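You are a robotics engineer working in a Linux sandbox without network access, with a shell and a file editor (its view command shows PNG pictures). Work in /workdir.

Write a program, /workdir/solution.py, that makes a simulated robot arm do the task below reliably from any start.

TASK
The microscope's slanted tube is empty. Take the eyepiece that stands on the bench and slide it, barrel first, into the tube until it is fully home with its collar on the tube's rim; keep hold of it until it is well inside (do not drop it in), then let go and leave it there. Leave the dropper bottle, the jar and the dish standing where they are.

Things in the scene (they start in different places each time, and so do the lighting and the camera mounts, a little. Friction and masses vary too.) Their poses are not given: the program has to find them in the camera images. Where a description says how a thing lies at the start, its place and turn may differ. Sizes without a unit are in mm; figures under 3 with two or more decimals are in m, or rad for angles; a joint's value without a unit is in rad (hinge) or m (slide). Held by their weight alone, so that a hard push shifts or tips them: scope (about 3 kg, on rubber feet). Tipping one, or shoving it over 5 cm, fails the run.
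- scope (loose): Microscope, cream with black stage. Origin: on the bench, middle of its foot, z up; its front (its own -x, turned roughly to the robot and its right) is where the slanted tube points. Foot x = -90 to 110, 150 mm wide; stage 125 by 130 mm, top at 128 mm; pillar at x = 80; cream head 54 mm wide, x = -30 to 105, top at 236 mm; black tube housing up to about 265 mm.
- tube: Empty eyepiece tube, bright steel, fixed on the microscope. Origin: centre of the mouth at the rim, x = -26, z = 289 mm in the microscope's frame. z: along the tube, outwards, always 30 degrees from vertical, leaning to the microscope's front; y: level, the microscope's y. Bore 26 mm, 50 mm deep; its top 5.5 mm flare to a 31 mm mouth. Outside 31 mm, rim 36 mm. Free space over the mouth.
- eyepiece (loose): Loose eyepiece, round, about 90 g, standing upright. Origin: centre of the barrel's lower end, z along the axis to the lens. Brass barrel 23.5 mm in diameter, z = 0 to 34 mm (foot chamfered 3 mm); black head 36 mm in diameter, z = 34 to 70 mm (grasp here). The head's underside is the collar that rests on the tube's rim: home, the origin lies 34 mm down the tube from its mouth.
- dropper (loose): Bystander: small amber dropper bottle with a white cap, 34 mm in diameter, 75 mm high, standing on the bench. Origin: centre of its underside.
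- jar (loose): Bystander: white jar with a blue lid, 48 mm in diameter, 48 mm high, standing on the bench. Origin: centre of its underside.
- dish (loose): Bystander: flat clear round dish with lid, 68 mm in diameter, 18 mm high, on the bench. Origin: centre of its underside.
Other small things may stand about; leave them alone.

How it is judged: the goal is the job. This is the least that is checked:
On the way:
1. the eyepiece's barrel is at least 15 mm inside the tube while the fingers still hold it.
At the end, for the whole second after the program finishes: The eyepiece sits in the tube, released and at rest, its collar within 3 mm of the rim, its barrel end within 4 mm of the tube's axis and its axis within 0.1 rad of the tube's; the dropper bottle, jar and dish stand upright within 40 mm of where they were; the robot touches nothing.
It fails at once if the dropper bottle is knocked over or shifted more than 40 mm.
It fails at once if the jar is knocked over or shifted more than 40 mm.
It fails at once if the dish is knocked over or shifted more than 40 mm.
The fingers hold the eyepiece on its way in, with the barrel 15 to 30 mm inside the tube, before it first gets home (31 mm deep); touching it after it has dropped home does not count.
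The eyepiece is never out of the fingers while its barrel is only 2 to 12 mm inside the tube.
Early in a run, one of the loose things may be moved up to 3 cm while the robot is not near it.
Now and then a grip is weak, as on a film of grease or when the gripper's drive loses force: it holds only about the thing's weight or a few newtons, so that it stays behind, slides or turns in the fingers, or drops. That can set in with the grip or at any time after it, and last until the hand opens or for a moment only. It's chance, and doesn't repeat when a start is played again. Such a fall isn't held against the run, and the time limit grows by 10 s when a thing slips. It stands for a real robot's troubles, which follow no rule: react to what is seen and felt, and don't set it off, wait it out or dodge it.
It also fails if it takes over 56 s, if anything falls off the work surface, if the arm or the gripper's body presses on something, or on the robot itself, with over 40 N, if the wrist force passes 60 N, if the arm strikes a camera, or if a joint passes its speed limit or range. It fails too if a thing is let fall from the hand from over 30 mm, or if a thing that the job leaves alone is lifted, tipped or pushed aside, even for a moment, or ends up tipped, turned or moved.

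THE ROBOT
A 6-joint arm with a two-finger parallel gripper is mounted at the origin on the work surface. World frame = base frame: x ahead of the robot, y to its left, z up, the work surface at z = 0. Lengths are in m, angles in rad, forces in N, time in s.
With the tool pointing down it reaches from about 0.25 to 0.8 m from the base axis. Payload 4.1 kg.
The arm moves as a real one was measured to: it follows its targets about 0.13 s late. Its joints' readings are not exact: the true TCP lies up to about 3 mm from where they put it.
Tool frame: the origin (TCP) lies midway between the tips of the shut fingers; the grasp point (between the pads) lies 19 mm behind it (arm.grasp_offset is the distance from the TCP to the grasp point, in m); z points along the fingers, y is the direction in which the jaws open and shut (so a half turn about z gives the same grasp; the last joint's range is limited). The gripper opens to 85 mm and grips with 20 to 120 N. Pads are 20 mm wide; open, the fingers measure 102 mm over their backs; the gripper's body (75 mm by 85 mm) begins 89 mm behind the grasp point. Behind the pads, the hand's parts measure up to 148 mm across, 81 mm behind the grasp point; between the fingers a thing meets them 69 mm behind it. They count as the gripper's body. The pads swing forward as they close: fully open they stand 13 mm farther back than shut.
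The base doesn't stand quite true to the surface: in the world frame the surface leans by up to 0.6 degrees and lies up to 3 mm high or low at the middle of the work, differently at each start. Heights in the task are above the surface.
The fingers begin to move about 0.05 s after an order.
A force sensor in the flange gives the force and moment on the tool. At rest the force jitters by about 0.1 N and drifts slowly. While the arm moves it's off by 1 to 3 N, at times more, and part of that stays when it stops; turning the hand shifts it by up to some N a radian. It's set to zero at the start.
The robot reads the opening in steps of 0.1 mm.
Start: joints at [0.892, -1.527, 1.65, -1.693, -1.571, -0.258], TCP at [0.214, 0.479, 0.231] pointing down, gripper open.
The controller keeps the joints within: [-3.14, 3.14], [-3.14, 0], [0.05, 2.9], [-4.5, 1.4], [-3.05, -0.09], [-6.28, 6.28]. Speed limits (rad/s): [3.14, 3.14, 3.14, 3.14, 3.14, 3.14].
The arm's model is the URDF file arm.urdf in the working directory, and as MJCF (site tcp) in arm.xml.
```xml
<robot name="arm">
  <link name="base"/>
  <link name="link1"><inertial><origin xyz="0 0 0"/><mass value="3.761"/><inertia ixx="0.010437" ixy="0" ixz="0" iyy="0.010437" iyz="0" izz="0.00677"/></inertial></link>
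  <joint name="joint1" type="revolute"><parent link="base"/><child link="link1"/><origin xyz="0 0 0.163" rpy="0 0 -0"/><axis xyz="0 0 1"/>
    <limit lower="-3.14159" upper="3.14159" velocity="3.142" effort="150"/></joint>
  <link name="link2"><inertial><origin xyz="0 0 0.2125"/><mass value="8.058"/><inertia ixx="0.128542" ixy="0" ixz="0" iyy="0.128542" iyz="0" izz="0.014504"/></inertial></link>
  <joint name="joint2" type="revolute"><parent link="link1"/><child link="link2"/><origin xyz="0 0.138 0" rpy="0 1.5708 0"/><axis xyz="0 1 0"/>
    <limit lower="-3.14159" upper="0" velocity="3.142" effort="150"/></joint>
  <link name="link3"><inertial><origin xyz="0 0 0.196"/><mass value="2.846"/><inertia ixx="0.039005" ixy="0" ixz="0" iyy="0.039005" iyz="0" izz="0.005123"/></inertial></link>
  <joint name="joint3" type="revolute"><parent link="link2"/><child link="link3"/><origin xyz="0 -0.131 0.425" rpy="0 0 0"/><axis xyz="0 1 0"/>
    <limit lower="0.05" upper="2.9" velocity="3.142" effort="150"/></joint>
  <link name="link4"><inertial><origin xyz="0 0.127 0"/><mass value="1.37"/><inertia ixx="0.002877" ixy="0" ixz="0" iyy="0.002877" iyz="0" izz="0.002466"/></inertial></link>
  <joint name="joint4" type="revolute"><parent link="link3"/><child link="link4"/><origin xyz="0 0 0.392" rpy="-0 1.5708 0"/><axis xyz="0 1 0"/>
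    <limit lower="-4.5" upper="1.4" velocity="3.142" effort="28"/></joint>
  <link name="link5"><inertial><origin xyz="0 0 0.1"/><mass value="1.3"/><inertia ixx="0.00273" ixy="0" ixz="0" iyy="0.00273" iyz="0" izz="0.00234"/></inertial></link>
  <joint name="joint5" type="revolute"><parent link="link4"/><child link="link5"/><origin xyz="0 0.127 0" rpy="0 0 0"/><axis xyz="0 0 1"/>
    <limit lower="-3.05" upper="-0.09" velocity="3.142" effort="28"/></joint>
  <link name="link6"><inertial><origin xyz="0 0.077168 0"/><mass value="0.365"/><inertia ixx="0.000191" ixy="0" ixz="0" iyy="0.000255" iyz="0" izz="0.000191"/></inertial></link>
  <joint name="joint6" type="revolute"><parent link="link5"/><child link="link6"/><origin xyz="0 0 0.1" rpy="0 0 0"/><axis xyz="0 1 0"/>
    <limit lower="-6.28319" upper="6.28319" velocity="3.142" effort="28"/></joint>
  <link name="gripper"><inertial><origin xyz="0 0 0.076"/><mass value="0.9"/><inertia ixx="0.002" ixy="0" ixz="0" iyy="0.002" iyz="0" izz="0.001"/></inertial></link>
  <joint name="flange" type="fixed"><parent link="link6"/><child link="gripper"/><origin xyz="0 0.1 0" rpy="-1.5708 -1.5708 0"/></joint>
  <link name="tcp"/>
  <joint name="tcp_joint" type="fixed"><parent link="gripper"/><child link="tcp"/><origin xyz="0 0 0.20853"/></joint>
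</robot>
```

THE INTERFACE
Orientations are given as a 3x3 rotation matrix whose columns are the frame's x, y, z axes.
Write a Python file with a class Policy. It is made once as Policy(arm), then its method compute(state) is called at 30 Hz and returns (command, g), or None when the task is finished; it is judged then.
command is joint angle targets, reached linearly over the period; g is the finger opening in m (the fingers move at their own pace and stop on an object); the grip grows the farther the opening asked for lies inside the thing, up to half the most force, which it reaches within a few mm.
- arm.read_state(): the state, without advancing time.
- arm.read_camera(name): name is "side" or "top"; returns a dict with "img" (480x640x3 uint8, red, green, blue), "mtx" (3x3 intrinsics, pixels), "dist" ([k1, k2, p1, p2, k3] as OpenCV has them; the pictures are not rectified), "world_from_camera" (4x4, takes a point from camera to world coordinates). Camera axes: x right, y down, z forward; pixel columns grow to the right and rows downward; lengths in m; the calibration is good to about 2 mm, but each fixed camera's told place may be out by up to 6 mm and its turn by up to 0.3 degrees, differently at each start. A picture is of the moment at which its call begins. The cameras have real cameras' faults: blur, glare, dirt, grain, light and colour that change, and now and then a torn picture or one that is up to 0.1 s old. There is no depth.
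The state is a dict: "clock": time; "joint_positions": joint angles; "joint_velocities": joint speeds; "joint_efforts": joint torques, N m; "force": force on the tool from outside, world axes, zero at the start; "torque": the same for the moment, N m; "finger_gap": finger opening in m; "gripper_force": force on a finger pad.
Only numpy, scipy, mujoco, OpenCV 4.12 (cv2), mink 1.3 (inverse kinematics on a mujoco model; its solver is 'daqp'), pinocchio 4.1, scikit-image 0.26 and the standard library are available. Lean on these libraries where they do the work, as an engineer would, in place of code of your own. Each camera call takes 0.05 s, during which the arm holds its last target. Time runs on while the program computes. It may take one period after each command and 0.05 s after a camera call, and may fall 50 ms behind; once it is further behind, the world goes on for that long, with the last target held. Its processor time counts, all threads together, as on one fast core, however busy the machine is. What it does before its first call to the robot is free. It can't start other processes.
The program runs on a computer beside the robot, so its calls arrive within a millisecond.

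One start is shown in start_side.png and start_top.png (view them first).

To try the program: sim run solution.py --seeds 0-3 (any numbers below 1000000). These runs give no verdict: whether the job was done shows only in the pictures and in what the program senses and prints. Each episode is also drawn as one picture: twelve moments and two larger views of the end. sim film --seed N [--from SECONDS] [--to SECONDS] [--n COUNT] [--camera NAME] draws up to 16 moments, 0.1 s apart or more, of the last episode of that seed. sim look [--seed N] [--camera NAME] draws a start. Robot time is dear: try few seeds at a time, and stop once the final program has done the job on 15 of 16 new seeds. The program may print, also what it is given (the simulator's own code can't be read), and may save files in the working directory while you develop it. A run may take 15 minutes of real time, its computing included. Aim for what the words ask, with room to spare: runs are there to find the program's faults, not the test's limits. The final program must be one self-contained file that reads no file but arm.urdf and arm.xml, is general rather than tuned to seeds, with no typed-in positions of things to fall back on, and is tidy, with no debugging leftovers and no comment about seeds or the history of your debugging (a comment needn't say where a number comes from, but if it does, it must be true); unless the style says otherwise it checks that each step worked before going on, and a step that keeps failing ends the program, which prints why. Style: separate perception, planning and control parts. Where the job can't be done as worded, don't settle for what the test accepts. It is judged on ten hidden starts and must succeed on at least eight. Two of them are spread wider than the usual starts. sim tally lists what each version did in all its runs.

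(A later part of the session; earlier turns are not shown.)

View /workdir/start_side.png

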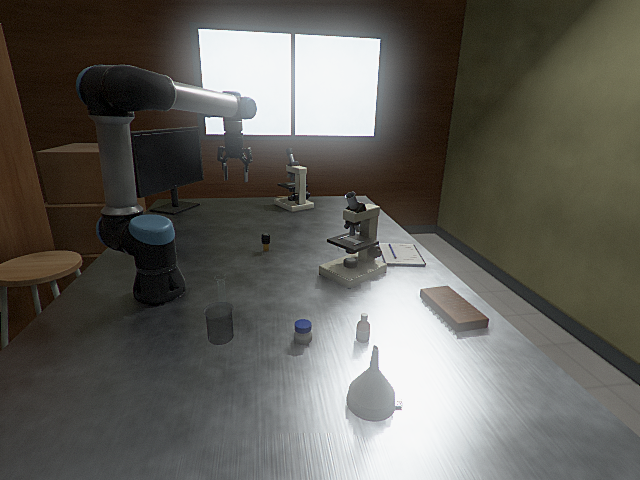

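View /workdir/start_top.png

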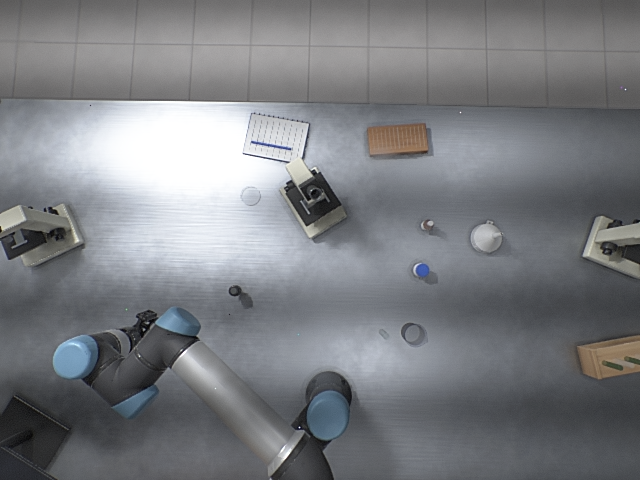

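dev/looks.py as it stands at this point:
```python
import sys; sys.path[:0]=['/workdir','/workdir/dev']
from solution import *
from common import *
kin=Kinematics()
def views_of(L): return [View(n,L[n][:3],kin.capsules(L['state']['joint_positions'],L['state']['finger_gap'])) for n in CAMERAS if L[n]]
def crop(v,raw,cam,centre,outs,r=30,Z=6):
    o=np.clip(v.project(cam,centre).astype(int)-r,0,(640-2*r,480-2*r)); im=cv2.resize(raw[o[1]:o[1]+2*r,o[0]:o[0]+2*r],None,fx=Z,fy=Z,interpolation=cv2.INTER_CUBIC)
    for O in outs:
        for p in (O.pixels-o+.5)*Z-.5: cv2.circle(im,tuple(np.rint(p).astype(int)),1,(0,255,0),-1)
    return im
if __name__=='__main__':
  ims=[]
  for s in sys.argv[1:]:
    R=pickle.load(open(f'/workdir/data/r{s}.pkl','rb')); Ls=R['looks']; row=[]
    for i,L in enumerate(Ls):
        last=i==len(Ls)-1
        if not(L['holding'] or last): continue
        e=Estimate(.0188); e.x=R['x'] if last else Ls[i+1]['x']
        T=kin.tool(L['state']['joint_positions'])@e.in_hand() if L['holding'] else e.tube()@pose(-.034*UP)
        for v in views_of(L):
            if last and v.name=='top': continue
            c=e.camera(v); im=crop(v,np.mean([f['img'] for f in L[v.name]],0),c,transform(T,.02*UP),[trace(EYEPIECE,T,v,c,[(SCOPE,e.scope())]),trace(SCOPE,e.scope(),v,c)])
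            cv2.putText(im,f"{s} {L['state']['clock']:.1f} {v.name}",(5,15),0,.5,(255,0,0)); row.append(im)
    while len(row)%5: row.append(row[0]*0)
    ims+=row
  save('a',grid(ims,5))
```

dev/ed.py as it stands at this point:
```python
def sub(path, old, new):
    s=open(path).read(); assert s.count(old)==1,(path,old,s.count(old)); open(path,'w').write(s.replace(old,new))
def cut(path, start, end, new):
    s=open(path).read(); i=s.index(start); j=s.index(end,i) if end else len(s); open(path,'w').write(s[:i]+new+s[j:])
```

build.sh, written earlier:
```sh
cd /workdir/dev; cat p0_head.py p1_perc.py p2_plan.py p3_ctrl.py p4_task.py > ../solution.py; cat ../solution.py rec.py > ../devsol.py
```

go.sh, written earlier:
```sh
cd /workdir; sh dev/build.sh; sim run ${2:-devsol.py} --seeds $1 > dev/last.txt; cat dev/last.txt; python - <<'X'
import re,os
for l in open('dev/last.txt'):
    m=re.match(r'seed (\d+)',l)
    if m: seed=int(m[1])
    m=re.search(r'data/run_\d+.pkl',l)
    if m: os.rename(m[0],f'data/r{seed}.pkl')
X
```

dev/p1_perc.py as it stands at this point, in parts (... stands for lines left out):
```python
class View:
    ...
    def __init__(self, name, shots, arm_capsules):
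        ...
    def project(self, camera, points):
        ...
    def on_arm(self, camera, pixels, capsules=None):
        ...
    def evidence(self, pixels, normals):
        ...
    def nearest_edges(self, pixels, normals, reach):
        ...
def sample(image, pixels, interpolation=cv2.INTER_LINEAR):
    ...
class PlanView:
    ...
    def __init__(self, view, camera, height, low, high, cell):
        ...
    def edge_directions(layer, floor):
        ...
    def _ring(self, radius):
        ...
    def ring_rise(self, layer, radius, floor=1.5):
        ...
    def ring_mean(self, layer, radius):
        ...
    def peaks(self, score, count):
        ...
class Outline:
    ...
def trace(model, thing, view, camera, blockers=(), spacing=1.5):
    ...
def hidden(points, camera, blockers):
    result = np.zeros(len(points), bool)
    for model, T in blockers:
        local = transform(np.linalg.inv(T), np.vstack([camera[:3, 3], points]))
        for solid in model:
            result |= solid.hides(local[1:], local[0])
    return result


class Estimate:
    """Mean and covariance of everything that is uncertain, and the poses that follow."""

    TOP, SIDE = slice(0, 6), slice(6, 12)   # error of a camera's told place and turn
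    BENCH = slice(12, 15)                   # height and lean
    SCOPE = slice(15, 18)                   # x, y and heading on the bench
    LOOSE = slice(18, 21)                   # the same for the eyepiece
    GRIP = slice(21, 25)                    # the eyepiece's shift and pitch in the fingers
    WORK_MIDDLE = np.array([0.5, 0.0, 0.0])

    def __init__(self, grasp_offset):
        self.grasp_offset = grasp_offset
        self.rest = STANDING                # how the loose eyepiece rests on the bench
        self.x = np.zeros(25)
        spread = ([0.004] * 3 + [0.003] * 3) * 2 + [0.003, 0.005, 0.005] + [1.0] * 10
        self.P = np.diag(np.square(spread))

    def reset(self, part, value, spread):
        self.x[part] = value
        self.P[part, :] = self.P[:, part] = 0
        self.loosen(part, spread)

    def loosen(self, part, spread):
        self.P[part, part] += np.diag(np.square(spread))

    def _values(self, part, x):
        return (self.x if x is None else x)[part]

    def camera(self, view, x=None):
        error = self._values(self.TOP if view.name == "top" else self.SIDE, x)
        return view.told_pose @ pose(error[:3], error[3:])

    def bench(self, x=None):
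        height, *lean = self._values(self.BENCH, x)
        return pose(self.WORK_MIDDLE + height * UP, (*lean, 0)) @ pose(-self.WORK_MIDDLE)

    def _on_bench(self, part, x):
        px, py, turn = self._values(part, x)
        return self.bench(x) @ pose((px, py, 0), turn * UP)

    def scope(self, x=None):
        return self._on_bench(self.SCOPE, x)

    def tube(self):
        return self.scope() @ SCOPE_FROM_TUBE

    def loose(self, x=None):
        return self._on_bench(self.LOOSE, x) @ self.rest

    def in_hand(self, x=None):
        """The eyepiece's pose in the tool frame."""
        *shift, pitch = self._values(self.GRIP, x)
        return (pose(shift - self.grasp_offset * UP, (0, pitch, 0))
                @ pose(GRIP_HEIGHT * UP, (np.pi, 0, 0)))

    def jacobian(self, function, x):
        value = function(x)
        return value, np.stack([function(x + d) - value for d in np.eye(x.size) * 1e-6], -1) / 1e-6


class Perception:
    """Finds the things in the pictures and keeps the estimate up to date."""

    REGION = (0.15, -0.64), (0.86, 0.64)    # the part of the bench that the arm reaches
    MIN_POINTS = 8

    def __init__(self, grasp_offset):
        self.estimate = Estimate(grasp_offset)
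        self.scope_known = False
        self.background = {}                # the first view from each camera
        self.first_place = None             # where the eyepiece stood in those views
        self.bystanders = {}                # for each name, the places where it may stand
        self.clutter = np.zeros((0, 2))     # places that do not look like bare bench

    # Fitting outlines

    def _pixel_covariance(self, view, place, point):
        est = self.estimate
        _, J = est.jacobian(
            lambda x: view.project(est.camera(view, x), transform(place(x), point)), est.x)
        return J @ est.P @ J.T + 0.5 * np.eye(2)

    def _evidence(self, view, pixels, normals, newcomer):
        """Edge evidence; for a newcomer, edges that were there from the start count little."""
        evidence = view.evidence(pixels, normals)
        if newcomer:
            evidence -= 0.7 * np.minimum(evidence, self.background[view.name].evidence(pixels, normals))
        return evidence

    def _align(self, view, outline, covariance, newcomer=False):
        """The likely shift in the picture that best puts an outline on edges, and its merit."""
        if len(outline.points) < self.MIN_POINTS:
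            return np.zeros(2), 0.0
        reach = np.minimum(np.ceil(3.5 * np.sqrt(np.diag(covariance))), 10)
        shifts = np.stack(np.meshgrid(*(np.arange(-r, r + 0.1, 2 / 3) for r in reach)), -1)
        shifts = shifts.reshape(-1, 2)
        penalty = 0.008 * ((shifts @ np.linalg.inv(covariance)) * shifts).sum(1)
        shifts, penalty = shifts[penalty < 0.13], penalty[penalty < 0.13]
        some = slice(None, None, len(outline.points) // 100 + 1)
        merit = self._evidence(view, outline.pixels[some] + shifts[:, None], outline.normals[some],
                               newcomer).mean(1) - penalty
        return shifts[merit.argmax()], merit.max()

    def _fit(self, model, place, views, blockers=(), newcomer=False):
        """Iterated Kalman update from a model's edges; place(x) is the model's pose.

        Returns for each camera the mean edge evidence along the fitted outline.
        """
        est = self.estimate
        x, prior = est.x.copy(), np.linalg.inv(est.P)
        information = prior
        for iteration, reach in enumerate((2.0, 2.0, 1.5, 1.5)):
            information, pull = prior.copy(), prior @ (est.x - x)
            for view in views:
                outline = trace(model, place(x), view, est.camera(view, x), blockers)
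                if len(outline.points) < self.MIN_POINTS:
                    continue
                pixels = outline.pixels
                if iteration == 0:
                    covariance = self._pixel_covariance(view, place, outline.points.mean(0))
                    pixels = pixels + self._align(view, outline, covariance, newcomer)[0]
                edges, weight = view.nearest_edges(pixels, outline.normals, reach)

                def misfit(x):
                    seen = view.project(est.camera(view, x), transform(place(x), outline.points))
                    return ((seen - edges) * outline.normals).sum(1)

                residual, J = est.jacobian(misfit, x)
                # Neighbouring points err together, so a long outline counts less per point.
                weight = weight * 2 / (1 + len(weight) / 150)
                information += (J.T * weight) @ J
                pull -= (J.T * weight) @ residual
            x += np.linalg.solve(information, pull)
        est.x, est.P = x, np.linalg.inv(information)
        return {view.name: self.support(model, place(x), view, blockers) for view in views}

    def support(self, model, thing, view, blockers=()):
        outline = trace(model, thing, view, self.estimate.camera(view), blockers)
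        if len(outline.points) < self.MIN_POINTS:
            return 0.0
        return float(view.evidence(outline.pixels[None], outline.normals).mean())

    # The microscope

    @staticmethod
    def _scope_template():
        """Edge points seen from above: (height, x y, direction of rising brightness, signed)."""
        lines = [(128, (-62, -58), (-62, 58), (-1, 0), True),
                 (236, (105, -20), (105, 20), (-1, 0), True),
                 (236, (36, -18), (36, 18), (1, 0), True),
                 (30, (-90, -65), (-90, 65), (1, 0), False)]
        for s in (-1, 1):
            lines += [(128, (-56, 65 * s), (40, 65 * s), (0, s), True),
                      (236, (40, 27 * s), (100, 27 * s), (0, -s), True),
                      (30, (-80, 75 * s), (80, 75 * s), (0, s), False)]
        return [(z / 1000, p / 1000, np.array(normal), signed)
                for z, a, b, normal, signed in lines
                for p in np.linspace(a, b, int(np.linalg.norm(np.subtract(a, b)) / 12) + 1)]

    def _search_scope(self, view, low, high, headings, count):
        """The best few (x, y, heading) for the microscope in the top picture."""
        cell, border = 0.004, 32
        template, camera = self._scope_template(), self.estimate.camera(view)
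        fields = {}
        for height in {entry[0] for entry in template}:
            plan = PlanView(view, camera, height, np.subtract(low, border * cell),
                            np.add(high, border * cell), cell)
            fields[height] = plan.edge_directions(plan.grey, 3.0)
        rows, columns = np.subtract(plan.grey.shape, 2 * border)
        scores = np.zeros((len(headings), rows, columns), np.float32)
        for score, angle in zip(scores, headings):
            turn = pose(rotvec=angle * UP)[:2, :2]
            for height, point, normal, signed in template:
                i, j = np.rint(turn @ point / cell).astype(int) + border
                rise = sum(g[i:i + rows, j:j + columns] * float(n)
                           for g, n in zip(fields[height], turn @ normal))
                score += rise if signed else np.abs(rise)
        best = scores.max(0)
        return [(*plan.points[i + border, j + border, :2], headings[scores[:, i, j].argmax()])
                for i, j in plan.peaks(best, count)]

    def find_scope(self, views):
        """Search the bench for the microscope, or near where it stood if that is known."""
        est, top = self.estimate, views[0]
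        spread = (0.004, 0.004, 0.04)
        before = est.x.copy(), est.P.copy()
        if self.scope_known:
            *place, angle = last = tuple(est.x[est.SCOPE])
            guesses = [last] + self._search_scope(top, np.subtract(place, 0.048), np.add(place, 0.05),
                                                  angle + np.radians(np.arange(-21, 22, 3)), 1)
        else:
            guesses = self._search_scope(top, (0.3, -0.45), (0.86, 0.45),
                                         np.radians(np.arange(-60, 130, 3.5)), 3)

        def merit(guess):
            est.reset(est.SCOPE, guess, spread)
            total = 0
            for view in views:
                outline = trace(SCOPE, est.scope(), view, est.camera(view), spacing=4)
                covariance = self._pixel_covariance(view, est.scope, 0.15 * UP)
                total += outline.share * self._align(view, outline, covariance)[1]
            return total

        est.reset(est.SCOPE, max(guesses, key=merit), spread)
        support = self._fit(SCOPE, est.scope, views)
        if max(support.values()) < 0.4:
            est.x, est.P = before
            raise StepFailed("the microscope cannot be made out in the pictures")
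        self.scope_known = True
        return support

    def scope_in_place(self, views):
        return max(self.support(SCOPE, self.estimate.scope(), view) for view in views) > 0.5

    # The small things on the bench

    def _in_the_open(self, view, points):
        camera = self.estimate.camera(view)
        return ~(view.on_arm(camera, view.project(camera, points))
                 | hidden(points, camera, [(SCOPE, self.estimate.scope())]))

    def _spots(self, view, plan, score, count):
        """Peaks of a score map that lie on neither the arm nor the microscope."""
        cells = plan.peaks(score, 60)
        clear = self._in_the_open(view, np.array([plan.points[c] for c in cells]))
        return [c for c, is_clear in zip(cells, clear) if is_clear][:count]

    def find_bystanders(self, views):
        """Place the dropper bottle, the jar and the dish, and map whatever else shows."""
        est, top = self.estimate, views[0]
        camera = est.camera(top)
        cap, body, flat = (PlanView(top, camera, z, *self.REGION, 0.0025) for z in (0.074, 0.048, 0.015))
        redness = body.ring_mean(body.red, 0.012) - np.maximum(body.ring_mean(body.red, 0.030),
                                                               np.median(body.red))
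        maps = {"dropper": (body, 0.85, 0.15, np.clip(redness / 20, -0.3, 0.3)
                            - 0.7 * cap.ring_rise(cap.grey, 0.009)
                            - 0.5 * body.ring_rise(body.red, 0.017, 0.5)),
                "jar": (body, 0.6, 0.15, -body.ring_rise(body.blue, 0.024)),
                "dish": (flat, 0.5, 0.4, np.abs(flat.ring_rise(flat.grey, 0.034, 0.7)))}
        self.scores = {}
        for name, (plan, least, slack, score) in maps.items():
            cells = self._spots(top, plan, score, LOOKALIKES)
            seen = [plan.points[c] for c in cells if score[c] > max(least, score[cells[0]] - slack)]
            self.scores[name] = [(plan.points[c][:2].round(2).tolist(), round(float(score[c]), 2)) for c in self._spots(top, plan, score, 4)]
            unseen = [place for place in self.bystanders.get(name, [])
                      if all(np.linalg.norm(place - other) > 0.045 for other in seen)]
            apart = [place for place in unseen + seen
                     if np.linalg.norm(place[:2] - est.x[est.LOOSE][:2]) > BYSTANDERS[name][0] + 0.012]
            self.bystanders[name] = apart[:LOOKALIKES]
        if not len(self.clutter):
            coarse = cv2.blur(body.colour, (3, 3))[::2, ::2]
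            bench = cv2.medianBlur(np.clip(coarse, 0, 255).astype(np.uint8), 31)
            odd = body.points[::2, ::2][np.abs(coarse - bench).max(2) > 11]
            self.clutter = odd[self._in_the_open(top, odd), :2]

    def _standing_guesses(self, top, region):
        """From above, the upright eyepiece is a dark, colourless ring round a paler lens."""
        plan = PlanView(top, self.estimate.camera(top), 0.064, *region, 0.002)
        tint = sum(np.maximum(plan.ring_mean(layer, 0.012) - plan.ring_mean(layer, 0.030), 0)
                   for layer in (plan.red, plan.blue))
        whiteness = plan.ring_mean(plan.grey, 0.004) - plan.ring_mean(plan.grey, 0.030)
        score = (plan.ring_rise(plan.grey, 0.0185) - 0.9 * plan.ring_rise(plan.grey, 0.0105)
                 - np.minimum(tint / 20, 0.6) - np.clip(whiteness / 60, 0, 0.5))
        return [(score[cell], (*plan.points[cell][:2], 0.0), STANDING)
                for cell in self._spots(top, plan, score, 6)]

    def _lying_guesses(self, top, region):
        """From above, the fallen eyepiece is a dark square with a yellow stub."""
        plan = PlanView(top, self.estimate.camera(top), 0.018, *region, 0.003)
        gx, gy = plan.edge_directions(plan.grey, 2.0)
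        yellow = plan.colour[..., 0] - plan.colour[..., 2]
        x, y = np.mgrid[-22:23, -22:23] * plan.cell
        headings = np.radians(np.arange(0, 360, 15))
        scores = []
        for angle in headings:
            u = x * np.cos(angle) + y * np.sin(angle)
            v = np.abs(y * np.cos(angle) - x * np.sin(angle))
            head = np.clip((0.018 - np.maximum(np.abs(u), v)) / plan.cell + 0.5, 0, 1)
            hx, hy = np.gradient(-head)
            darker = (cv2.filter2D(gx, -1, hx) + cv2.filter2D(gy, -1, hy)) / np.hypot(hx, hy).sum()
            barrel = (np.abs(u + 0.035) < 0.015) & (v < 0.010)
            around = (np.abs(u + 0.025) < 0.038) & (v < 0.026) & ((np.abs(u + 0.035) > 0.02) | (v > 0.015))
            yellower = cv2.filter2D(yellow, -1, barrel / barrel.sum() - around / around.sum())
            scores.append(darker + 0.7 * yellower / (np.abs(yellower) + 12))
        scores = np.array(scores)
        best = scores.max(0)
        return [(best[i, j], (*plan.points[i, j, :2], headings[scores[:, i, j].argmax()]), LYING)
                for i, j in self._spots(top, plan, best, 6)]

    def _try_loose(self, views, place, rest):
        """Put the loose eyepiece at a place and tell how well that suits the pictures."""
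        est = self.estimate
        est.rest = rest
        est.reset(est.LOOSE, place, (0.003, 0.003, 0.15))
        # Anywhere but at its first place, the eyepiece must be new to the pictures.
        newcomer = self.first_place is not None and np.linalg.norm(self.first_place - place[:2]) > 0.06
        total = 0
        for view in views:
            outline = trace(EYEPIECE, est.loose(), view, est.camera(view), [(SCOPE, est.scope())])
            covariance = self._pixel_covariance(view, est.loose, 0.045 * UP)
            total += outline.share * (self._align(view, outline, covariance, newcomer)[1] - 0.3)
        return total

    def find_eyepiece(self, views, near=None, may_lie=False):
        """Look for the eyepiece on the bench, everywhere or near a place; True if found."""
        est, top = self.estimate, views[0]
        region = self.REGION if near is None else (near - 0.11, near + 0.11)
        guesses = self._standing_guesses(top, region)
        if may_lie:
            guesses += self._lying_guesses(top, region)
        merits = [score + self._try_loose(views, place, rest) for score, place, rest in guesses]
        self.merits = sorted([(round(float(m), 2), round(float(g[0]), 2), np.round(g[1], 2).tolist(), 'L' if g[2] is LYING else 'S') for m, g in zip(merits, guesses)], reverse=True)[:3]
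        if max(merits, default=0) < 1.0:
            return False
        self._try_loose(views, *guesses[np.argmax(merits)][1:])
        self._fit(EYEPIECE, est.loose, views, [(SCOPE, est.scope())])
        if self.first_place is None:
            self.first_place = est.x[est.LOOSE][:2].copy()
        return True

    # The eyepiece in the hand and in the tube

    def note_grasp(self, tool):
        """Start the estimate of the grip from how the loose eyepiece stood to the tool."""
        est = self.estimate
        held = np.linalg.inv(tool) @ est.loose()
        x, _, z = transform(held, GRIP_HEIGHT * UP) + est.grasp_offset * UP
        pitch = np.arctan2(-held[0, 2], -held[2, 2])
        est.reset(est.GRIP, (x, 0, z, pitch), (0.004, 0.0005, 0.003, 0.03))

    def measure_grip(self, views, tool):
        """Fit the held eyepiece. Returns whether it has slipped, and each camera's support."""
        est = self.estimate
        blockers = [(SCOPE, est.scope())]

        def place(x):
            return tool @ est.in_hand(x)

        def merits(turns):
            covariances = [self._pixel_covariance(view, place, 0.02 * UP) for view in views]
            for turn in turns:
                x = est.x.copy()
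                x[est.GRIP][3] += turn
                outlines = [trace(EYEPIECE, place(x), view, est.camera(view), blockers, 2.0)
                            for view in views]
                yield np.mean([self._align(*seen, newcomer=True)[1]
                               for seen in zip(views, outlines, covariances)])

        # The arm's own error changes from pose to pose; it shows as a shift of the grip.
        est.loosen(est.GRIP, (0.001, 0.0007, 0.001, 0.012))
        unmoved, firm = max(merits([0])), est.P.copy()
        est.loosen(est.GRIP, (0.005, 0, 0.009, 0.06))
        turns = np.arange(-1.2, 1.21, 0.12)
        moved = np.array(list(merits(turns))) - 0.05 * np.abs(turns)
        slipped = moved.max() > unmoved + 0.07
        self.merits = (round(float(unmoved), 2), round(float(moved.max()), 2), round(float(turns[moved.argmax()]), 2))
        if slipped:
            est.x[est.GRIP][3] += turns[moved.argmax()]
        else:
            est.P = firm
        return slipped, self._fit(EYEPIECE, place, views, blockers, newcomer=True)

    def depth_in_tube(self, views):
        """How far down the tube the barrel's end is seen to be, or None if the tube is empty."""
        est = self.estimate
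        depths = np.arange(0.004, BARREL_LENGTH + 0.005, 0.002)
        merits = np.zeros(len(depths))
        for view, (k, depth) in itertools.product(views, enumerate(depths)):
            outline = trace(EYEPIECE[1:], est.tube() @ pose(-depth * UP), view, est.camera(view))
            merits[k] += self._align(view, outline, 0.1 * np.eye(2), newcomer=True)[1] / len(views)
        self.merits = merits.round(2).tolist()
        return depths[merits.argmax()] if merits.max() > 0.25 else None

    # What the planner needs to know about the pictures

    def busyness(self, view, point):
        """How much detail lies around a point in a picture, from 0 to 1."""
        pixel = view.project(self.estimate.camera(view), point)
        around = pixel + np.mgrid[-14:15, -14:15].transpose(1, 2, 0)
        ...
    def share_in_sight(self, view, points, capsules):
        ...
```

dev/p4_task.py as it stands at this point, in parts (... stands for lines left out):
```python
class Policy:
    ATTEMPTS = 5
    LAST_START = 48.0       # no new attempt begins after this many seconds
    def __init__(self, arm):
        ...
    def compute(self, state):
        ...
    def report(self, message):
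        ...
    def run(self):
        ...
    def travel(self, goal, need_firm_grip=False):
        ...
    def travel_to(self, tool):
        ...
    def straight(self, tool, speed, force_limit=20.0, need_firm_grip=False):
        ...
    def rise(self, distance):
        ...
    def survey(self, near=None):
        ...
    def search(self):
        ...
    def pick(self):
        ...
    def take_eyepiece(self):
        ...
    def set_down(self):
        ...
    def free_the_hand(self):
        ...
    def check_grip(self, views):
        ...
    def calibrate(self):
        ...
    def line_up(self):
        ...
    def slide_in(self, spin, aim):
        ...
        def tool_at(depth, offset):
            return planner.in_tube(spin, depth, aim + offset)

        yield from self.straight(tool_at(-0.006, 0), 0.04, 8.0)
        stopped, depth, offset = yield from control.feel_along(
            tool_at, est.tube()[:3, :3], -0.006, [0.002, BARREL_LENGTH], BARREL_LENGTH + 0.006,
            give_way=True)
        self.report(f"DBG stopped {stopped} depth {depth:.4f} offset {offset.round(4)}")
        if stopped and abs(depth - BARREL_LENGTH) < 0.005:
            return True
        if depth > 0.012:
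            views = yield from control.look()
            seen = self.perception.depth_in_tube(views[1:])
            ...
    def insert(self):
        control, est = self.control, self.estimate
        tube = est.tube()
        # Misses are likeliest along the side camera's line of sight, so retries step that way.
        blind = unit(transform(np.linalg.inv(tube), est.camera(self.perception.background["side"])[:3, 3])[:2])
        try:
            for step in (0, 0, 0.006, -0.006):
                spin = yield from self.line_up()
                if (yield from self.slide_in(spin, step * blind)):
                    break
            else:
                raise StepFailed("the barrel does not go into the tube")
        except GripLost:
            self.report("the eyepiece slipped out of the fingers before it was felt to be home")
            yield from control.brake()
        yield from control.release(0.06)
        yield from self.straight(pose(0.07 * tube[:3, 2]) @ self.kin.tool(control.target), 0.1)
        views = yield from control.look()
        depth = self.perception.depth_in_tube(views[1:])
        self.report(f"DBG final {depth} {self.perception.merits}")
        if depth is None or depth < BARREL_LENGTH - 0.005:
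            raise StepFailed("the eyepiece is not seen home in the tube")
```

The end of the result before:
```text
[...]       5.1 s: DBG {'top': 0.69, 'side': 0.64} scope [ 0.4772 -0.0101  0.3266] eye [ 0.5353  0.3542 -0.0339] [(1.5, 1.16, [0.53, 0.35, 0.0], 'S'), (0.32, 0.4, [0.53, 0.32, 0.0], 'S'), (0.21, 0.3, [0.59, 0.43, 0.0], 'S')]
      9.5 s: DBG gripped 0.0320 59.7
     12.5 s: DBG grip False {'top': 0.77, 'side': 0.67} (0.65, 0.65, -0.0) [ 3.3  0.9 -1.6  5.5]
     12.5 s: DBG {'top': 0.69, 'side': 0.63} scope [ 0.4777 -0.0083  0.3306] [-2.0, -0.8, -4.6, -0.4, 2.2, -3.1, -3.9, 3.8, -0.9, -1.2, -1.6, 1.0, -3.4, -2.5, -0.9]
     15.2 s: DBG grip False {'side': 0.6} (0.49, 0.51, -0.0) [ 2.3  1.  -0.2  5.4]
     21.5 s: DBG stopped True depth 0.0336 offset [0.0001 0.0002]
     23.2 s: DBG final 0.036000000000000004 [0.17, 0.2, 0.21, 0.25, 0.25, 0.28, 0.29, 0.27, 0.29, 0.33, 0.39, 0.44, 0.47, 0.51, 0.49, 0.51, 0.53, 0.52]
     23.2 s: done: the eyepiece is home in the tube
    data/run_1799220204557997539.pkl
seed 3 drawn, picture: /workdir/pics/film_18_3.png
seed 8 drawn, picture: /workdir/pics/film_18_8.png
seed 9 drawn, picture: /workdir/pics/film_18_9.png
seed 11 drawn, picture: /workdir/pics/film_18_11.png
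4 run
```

```bash
cd /workdir; python dev/plot.py 8 16.5 24; mv pics/a.png pics/b.png; python dev/looks.py 3 8 9 11
```

View /workdir/pics/b.png

View /workdir/pics/a.png

```text
cpu per tick median 0.0
```

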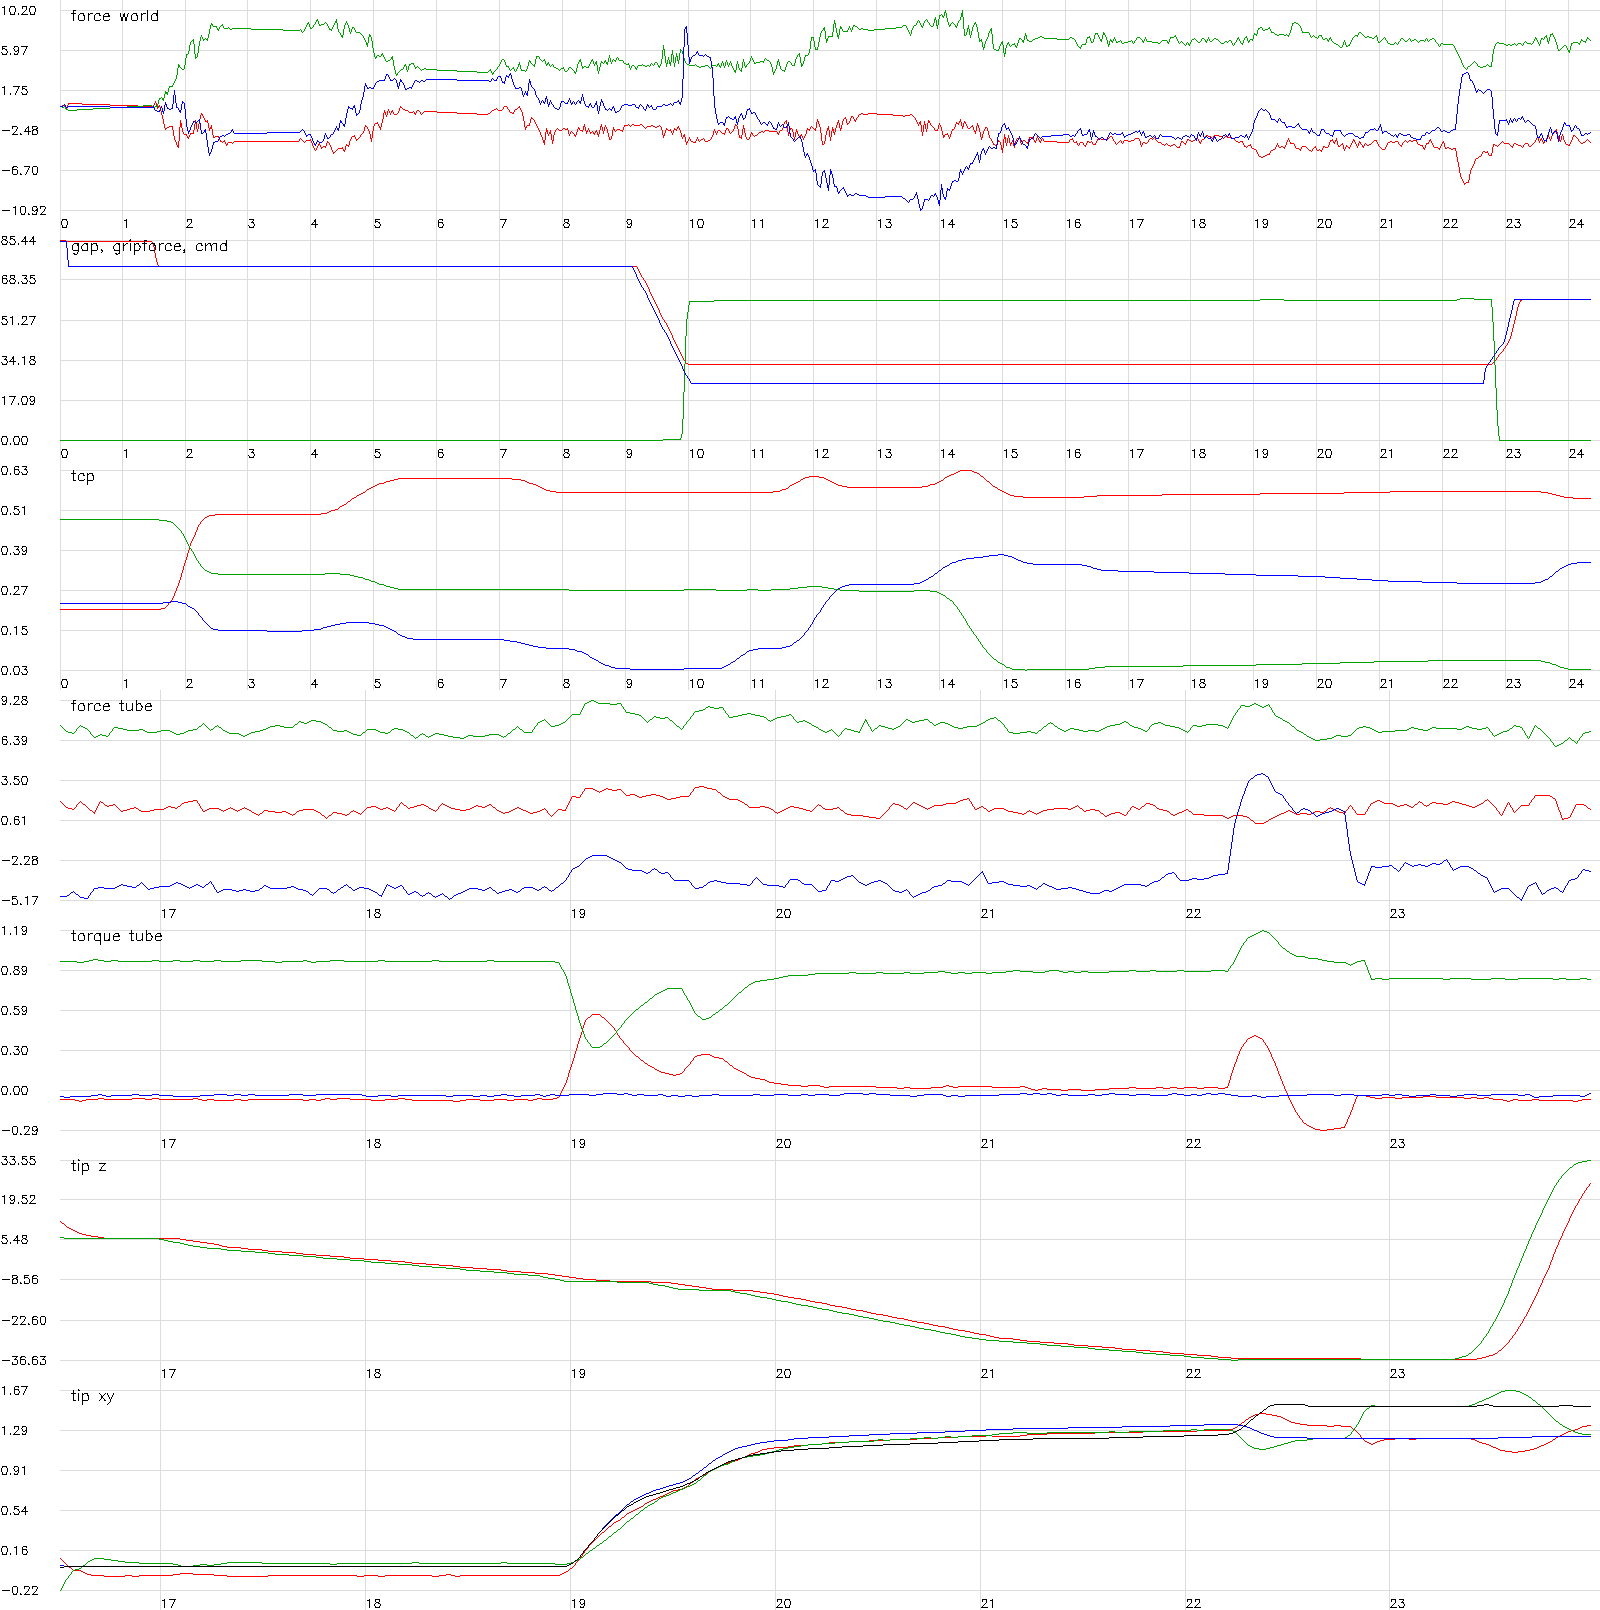

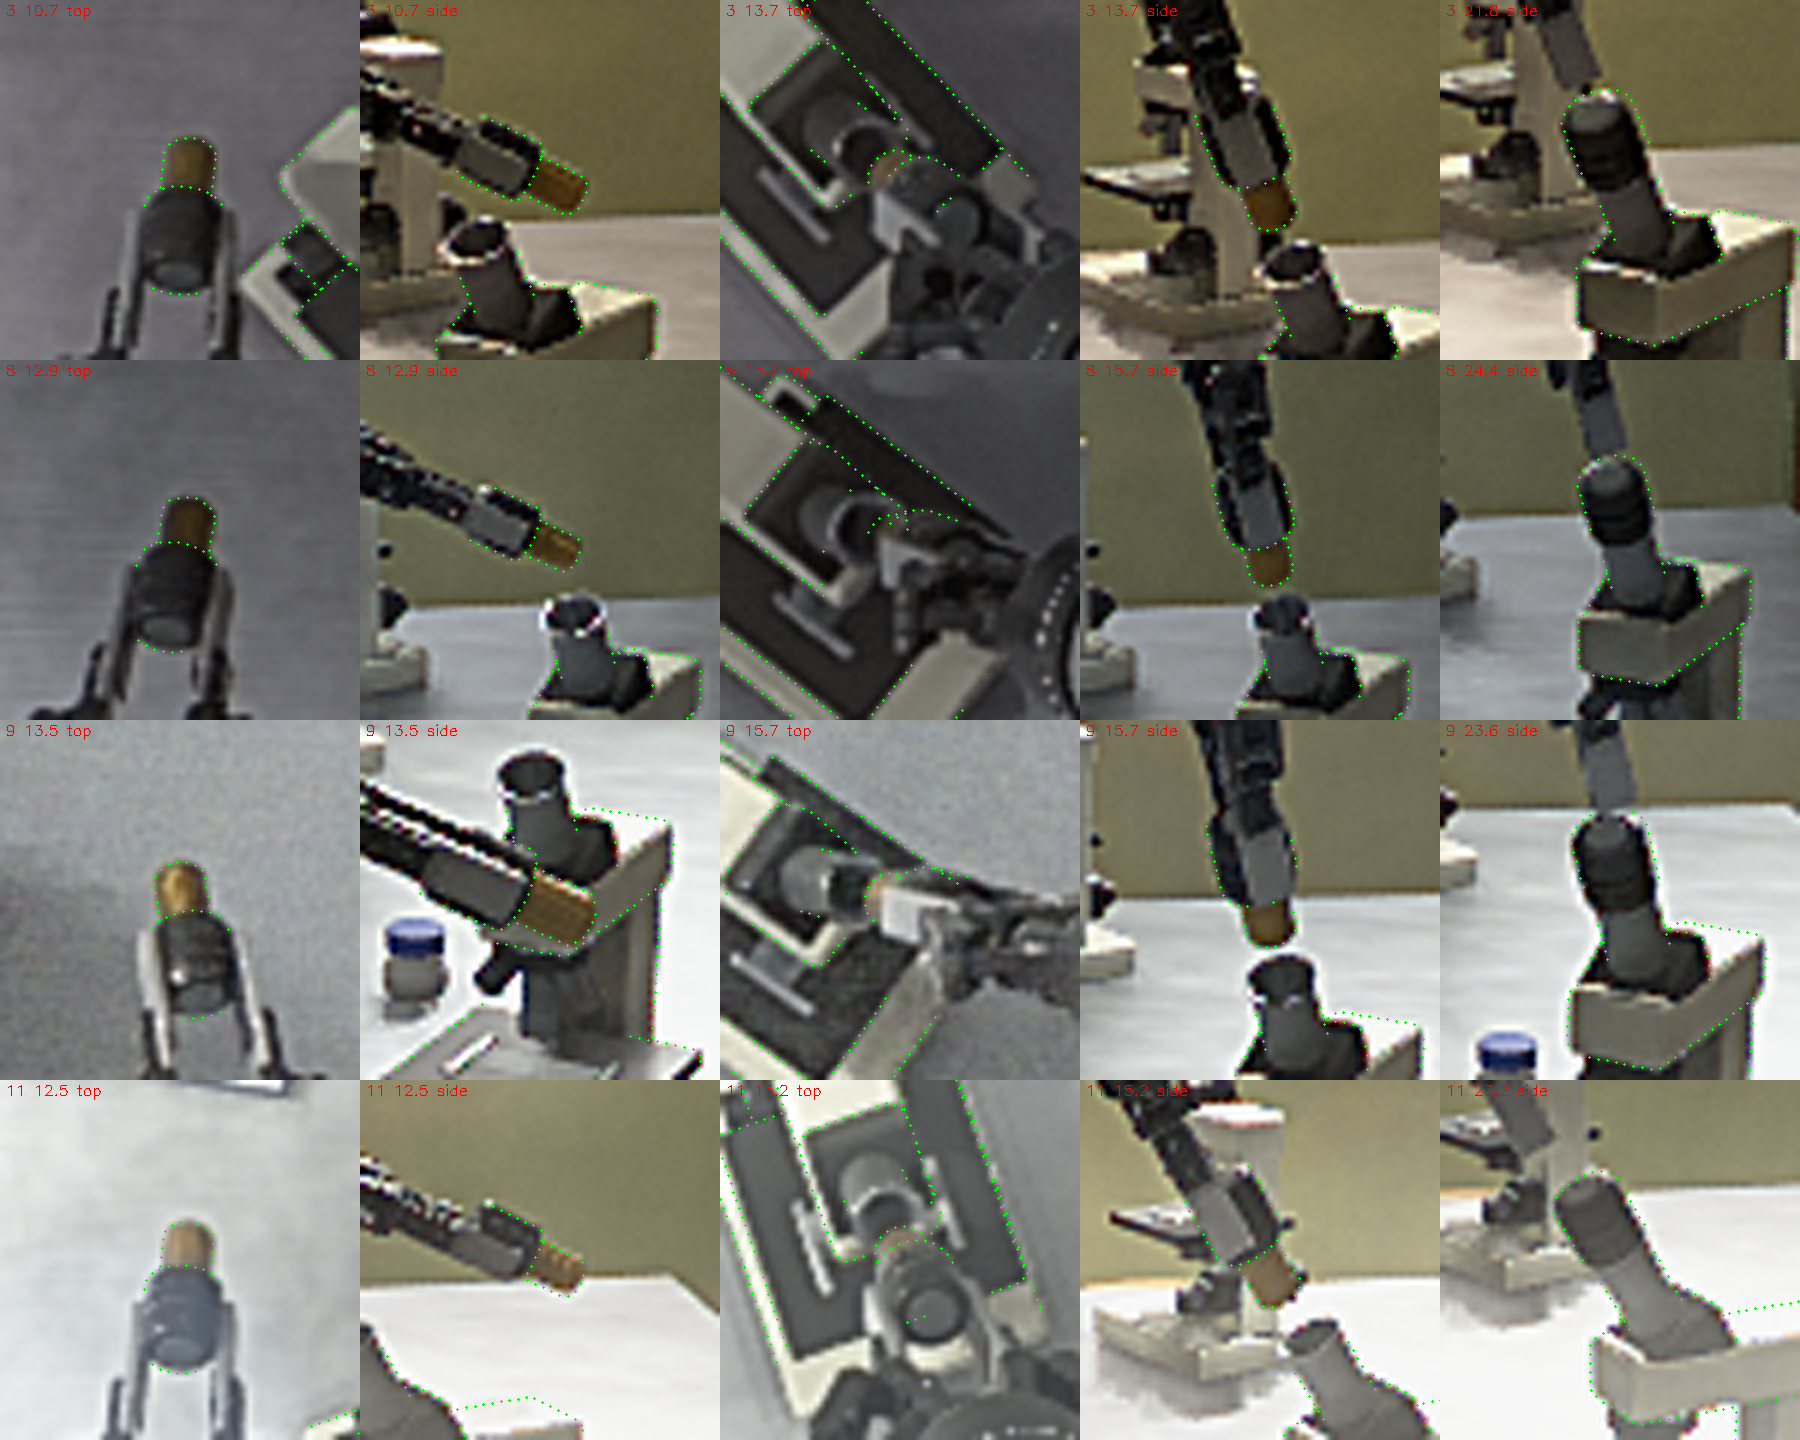

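```bash
cd /workdir/dev; python - <<'E'
from ed import *
p='p1_perc.py'
sub(p,'''                information += (J.T * weight) @ J
                pull -= (J.T * weight) @ residual
''','''                # Blur and glare swell or shrink an outline; that must not pass for distance.
                swell = np.c_[np.full(len(weight), 0.3),
                              0.01 * ((edges - edges.mean(0)) * outline.normals).sum(1)]
                gain = J.T * weight
                gain -= gain @ swell @ np.linalg.solve(np.eye(2) + (swell.T * weight) @ swell,
                                                       swell.T * weight)
                information += gain @ J
                pull -= gain @ residual
''')
cut(p,'    def depth_in_tube','    # What the planner','''    def depth_in_tube(self, view):
        """How far down the tube the barrel's end is seen to be, or None if the tube is empty."""
        est = self.estimate
        depths = np.arange(0.004, BARREL_LENGTH + 0.013, 0.002)
        heads = [trace(EYEPIECE[1:], est.tube() @ pose(-depth * UP), view, est.camera(view))
                 for depth in depths]
        merits = np.array([self._align(view, head, 0.1 * np.eye(2), newcomer=True)[1] for head in heads])
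        self.merits = merits.round(2).tolist()
        if merits.max() < 0.25:
            return None
        return np.average(depths, weights=np.maximum(merits - 0.85 * merits.max(), 0))

''')
s=open('p4_task.py').read().replace('depth_in_tube(views[1:])','depth_in_tube(views[1])'); open('p4_task.py','w').write(s)
E
cat > inj_drop.py <<'E'
_B2=Policy
class Policy(_B2):
    t0=None
    def compute(s,st):
        r=super().compute(st)
        if r is None: return r
        if s.t0 is None and s.control.holding and s.control.tool()[2,3]>0.13: s.t0=st['clock']; print('INJECT drop',s.t0,s.control.tool()[:3,3].round(3))
        if s.t0 is not None and st['clock']<s.t0+0.3: return r[0],0.040
        return r
E
sh build.sh; cat ../devsol.py inj_drop.py > ../devdrop.py; cd ..; sh dev/go.sh 12,13,14 devdrop.py
```

```text
seed 12: ran (55.36 s, 6.39 s of it while the program computed)
  peaks (forces smoothed over 0.04 s; joint_speed as a share of its limit): {'wrist_N': 9.39, 'joint_speed': 0.68}
  printed:
      0.1 s: DBG {'top': 0.66, 'side': 0.62} scope [0.5139 0.1291 0.4495] eye [ 0.6203 -0.1959 -0.0038] [(2.03, 1.09, [0.62, -0.2, 0.0], 'S'), (0.8, 0.71, [0.58, 0.22, 0.0], 'S'), (0.76, 0.53, [0.76, 0.11, 0.0], 'S')]
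      4.2 s: DBG {'top': 0.64, 'side': 0.61} scope [0.5135 0.1294 0.445 ] eye [ 0.6398 -0.187   0.0305] [(2.19, 1.19, [0.64, -0.19, 0.0], 'S'), (0.53, 0.46, [0.62, -0.2, 0.0], 'S'), (0.51, 0.53, [0.58, -0.23, 0.0], 'S')]
      6.3 s: DBG {'top': 0.65, 'side': 0.61} scope [0.5132 0.1295 0.4452] eye [ 0.6395 -0.187   0.0327] [(2.17, 1.19, [0.64, -0.19, 0.0], 'S'), (0.65, 0.56, [0.62, -0.2, 0.0], 'S'), (0.38, 0.38, [0.59, -0.22, 0.0], 'S')]
     10.8 s: DBG gripped 0.0325 59.1
    INJECT drop 12.2 [ 0.63  -0.179  0.133]
     12.6 s: attempt 1 failed: the grip has gone weak
     13.7 s: DBG {'top': 0.66, 'side': 0.63} scope [0.5132 0.1296 0.4465] eye [0.852  0.278  1.5708] [(0.67, 1.09, [0.48, -0.3, 1.05], 'L'), (0.6, 0.94, [0.41, 0.22, 3.93], 'L'), (0.59, 1.05, [0.79, -0.14, 3.14], 'L')]
     17.6 s: DBG {'top': 0.66, 'side': 0.62} scope [0.5131 0.1297 0.4463] eye [ 0.4925 -0.1061  2.6506] [(1.87, 1.36, [0.49, -0.11, 2.62], 'L'), (0.95, 0.82, [0.49, -0.1, 0.0], 'S'), (0.66, 1.07, [0.48, -0.3, 1.05], 'L')]
     21.8 s: DBG {'top': 0.64, 'side': 0.6} scope [0.5132 0.1299 0.4449] eye [ 0.4928 -0.1058  2.6488] [(1.81, 1.33, [0.49, -0.11, 2.62], 'L'), (0.91, 0.79, [0.49, -0.1, 0.0], 'S'), (0.71, 0.94, [0.54, -0.1, 1.05], 'L')]
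     27.1 s: DBG gripped 0.0318 60.3
     27.9 s: the eyepiece had fallen over; standing it up
     30.9 s: DBG setdown False {'top': 0.7817340241752234, 'side': 0.5946606991871373} (0.6, 0.6, -0.0) [-2.000e-01  1.000e-01  1.400e+00  8.216e+02] at [ 0.46  -0.12  -0.001]
     37.5 s: DBG {'top': 0.64, 'side': 0.63} scope [0.5135 0.1296 0.4439] eye [ 0.4598 -0.118  -0.0205] [(1.75, 1.1, [0.46, -0.12, 0.0], 'S'), (0.69, 0.81, [0.46, -0.12, 4.19], 'L'), (0.54, 0.63, [0.41, -0.16, 3.93], 'L')]
     41.8 s: DBG gripped 0.0322 59.0
     44.1 s: DBG grip False {'top': 0.65, 'side': 0.54} (0.49, 0.53, -0.24) [ -1.9   0.7  -3.4 -14.3]
     44.1 s: DBG {'top': 0.66, 'side': 0.62} scope [0.5138 0.129  0.4469] [0.4, 2.6, -3.5, -1.7, -1.0, -4.0, 0.5, 1.7, 0.3, 0.1, 3.4, 4.5, -0.3, -1.2, -3.7]
     46.2 s: DBG grip False {'side': 0.73} (0.67, 0.68, -0.0) [ -1.2   0.5  -2.  -13.4]
     52.1 s: DBG stopped True depth 0.0321 offset [-0.0002  0.0001]
     53.8 s: DBG final 0.03468511396173084 [0.2, 0.22, 0.26, 0.26, 0.25, 0.28, 0.28, 0.3, 0.32, 0.33, 0.38, 0.41, 0.48, 0.51, 0.56, 0.54, 0.56, 0.55, 0.5, 0.45, 0.38, 0.31]
     53.8 s: done: the eyepiece is home in the tube
    data/run_1799220358085817550.pkl
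seed 13: ran (48.23 s, 3.73 s of it while the program computed)
  peaks (forces smoothed over 0.04 s; joint_speed as a share of its limit): {'wrist_N': 12.33, 'joint_speed': 0.68}
  printed:
      0.1 s: DBG {'top': 0.6, 'side': 0.62} scope [0.5838 0.0584 0.5074] eye [ 0.4854 -0.1306 -0.0202] [(1.81, 1.09, [0.49, -0.13, 0.0], 'S'), (0.62, 0.54, [0.69, 0.05, 0.0], 'S'), (0.43, 0.49, [0.64, 0.0, 0.0], 'S')]
      5.0 s: DBG {'top': 0.6, 'side': 0.63} scope [0.5977 0.0379 0.507 ] eye [ 0.4851 -0.1307 -0.0258] [(1.68, 1.04, [0.49, -0.13, 0.0], 'S'), (0.33, 0.36, [0.47, -0.17, 0.0], 'S'), (0.33, 0.32, [0.47, -0.15, 0.0], 'S')]
      9.2 s: DBG gripped 0.0322 59.1
    INJECT drop 10.575 [ 0.501 -0.136  0.138]
     11.0 s: attempt 1 failed: the grip has gone weak
     12.1 s: DBG {'top': 0.61, 'side': 0.63} scope [0.5979 0.0381 0.5068] eye [ 0.4374 -0.1488  3.1007] [(1.87, 1.27, [0.44, -0.15, 3.14], 'L'), (0.88, 0.7, [0.44, -0.14, 0.0], 'S'), (0.84, 1.01, [0.57, 0.33, 1.05], 'L')]
     15.0 s: DBG {'top': 0.6, 'side': 0.59} scope [0.5979 0.038  0.5068] eye [ 0.4377 -0.1484  3.0978] [(1.98, 1.29, [0.44, -0.15, 3.14], 'L'), (0.93, 0.75, [0.44, -0.14, 0.0], 'S'), (0.67, 0.83, [0.49, -0.17, 5.5], 'L')]
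     19.9 s: DBG gripped 0.0318 60.3
     20.7 s: the eyepiece had fallen over; standing it up
     23.0 s: DBG setdown False {'top': 0.7378150582243477, 'side': 0.83181458475085} (0.71, 0.72, -0.0) [-9.400e+00  3.000e-01  3.300e+00  8.193e+02] at [ 0.38 -0.08  0.  ]
     29.8 s: DBG {'top': 0.61, 'side': 0.65} scope [0.5982 0.0377 0.5059] eye [ 0.3796 -0.0803 -0.0219] [(1.95, 1.08, [0.38, -0.08, 0.0], 'S'), (0.76, 0.77, [0.38, -0.08, 1.57], 'L'), (0.49, 0.45, [0.36, -0.1, 0.0], 'S')]
     33.9 s: DBG gripped 0.0322 58.9
     36.6 s: DBG grip False {'top': 0.62, 'side': 0.71} (0.58, 0.57, -0.0) [-1.5  0.1  2.6 -9.3]
     36.6 s: DBG {'top': 0.61, 'side': 0.61} scope [0.5982 0.0378 0.5075] [1.4, -0.5, -2.1, -2.1, -1.6, -1.1, 0.8, -0.8, 3.7, -0.8, 2.9, -4.1, 0.1, -0.2, 3.9]
     38.7 s: DBG grip False {'side': 0.62} (0.54, 0.57, -0.12) [ -2.2   0.2   3.3 -32.5]
     45.0 s: DBG stopped True depth 0.0330 offset [ 0.0002 -0.0006]
     46.6 s: DBG final 0.03280510706764203 [0.15, 0.18, 0.19, 0.22, 0.23, 0.27, 0.25, 0.26, 0.3, 0.31, 0.39, 0.5, 0.61, 0.64, 0.67, 0.67, 0.63, 0.6, 0.56, 0.43, 0.47, 0.47]
     46.6 s: done: the eyepiece is home in the tube
    data/run_1799220353862131919.pkl
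seed 14: stopped at 56.00 s: out of time (56.0 s, 6.87 s of it while the program computed)
  peaks (forces smoothed over 0.04 s; joint_speed as a share of its limit): {'wrist_N': 42.67, 'joint_speed': 0.56}
  printed:
      0.1 s: DBG {'top': 0.71, 'side': 0.68} scope [ 0.6947 -0.0863  0.9905] eye [ 0.6556  0.2606 -0.0201] [(2.33, 1.26, [0.65, 0.26, 0.0], 'S'), (0.7, 0.53, [0.52, -0.3, 0.0], 'S'), (0.58, 0.6, [0.79, 0.3, 0.0], 'S')]
      3.5 s: DBG {'top': 0.71, 'side': 0.69} scope [ 0.6941 -0.0869  0.9898] eye [ 0.6549  0.26   -0.0108] [(2.26, 1.19, [0.65, 0.26, 0.0], 'S'), (0.96, 0.43, [0.65, 0.24, 0.0], 'S'), (0.87, 0.44, [0.63, 0.22, 0.0], 'S')]
      7.7 s: DBG gripped 0.0324 59.3
    INJECT drop 9.2333 [0.672 0.224 0.131]
      9.6 s: attempt 1 failed: the grip has gone weak
     10.8 s: DBG {'top': 0.72, 'side': 0.71} scope [ 0.6793 -0.0823  0.9934] eye [ 0.819  -0.328   4.4506] [(0.78, 0.9, [0.82, 0.28, 1.31], 'L'), (0.76, 1.02, [0.45, 0.33, 1.05], 'L'), (0.63, 1.04, [0.44, 0.31, 2.62], 'L')]
     13.6 s: DBG {'top': 0.72, 'side': 0.71} scope [ 0.6793 -0.0819  0.9927] eye [0.5785 0.1282 0.7744] [(2.05, 1.39, [0.58, 0.13, 0.79], 'L'), (1.26, 1.08, [0.54, 0.09, 4.19], 'L'), (1.04, 0.82, [0.57, 0.12, 0.0], 'S')]
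     17.1 s: DBG {'top': 0.75, 'side': 0.71} scope [ 0.6793 -0.0816  0.9895] eye [0.5788 0.129  0.7592] [(2.04, 1.39, [0.58, 0.13, 0.79], 'L'), (1.3, 1.17, [0.54, 0.08, 4.45], 'L'), (1.01, 0.77, [0.57, 0.13, 0.0], 'S')]
     20.8 s: DBG gripped 0.0318 59.9
     21.5 s: the eyepiece had fallen over; standing it up
     24.1 s: DBG setdown False {'top': 0.734690991605581, 'side': 0.8519045552631982} (0.79, 0.8, 0.12) [ 4.4000e+00 -9.0000e-01  4.0000e-01 -1.0388e+03] at [ 0.5    0.04  -0.001]
     31.1 s: DBG {'top': 0.79, 'side': 0.71} scope [ 0.6807 -0.082   0.994 ] eye [ 0.4992  0.0438 -0.0292] [(2.19, 1.24, [0.5, 0.04, 0.0], 'S'), (0.86, 0.81, [0.5, 0.05, 1.05], 'L'), (0.76, 0.7, [0.47, -0.0, 4.45], 'L')]
     35.4 s: DBG gripped 0.0324 59.0
     37.9 s: DBG grip False {'top': 0.74, 'side': 0.78} (0.67, 0.66, -0.0) [ 1.3 -0.8 -3.3  8.2]
     37.9 s: DBG {'top': 0.71, 'side': 0.71} scope [ 0.6808 -0.0831  0.9927] [3.7, -1.0, 0.1, -3.0, -1.3, 0.4, -0.1, 0.0, 0.9, 1.5, -1.1, -0.6, -2.2, -6.7, -4.4]
     40.8 s: DBG grip True {'side': 0.37} (0.34, 0.45, 0.12) [ -1.2  -1.  -19.9  97. ]
     40.8 s: attempt 2 failed: the eyepiece sits badly in the fingers
     43.5 s: DBG setdown False {'top': 0.0, 'side': 0.5898497356360212} (0.27, 0.32, -0.12) [  0.4  -0.7 -23.3 108.8] at [ 0.62 -0.32 -0.  ]
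     44.4 s: attempt 3 failed: the hand ran into something
     45.4 s: DBG setdown True {'top': 0.0, 'side': 0.7778490900703317} (0.26, 0.33, -0.12) [  1.5  -0.6   2.1 -17. ] at [ 0.62 -0.32  0.  ]
     46.8 s: DBG setdown False {'top': 0.0, 'side': 0.7804278721962752} (0.37, 0.37, -0.0) [  1.2  -0.6   2.3 -16.2] at [ 0.62 -0.32  0.  ]
     51.8 s: DBG {'top': 0.72, 'side': 0.74} scope [ 0.6806 -0.0831  0.9947] eye [ 0.819  -0.331   4.4506] [(0.77, 1.03, [0.45, 0.33, 1.05], 'L'), (0.65, 1.03, [0.44, 0.31, 5.76], 'L'), (0.56, 0.96, [0.8, -0.16, 3.93], 'L')]
seed 12 drawn, picture: /workdir/pics/film_21_12.png
seed 13 drawn, picture: /workdir/pics/film_21_13.png
seed 14 drawn, picture: /workdir/pics/film_21_14.png
3 run
```

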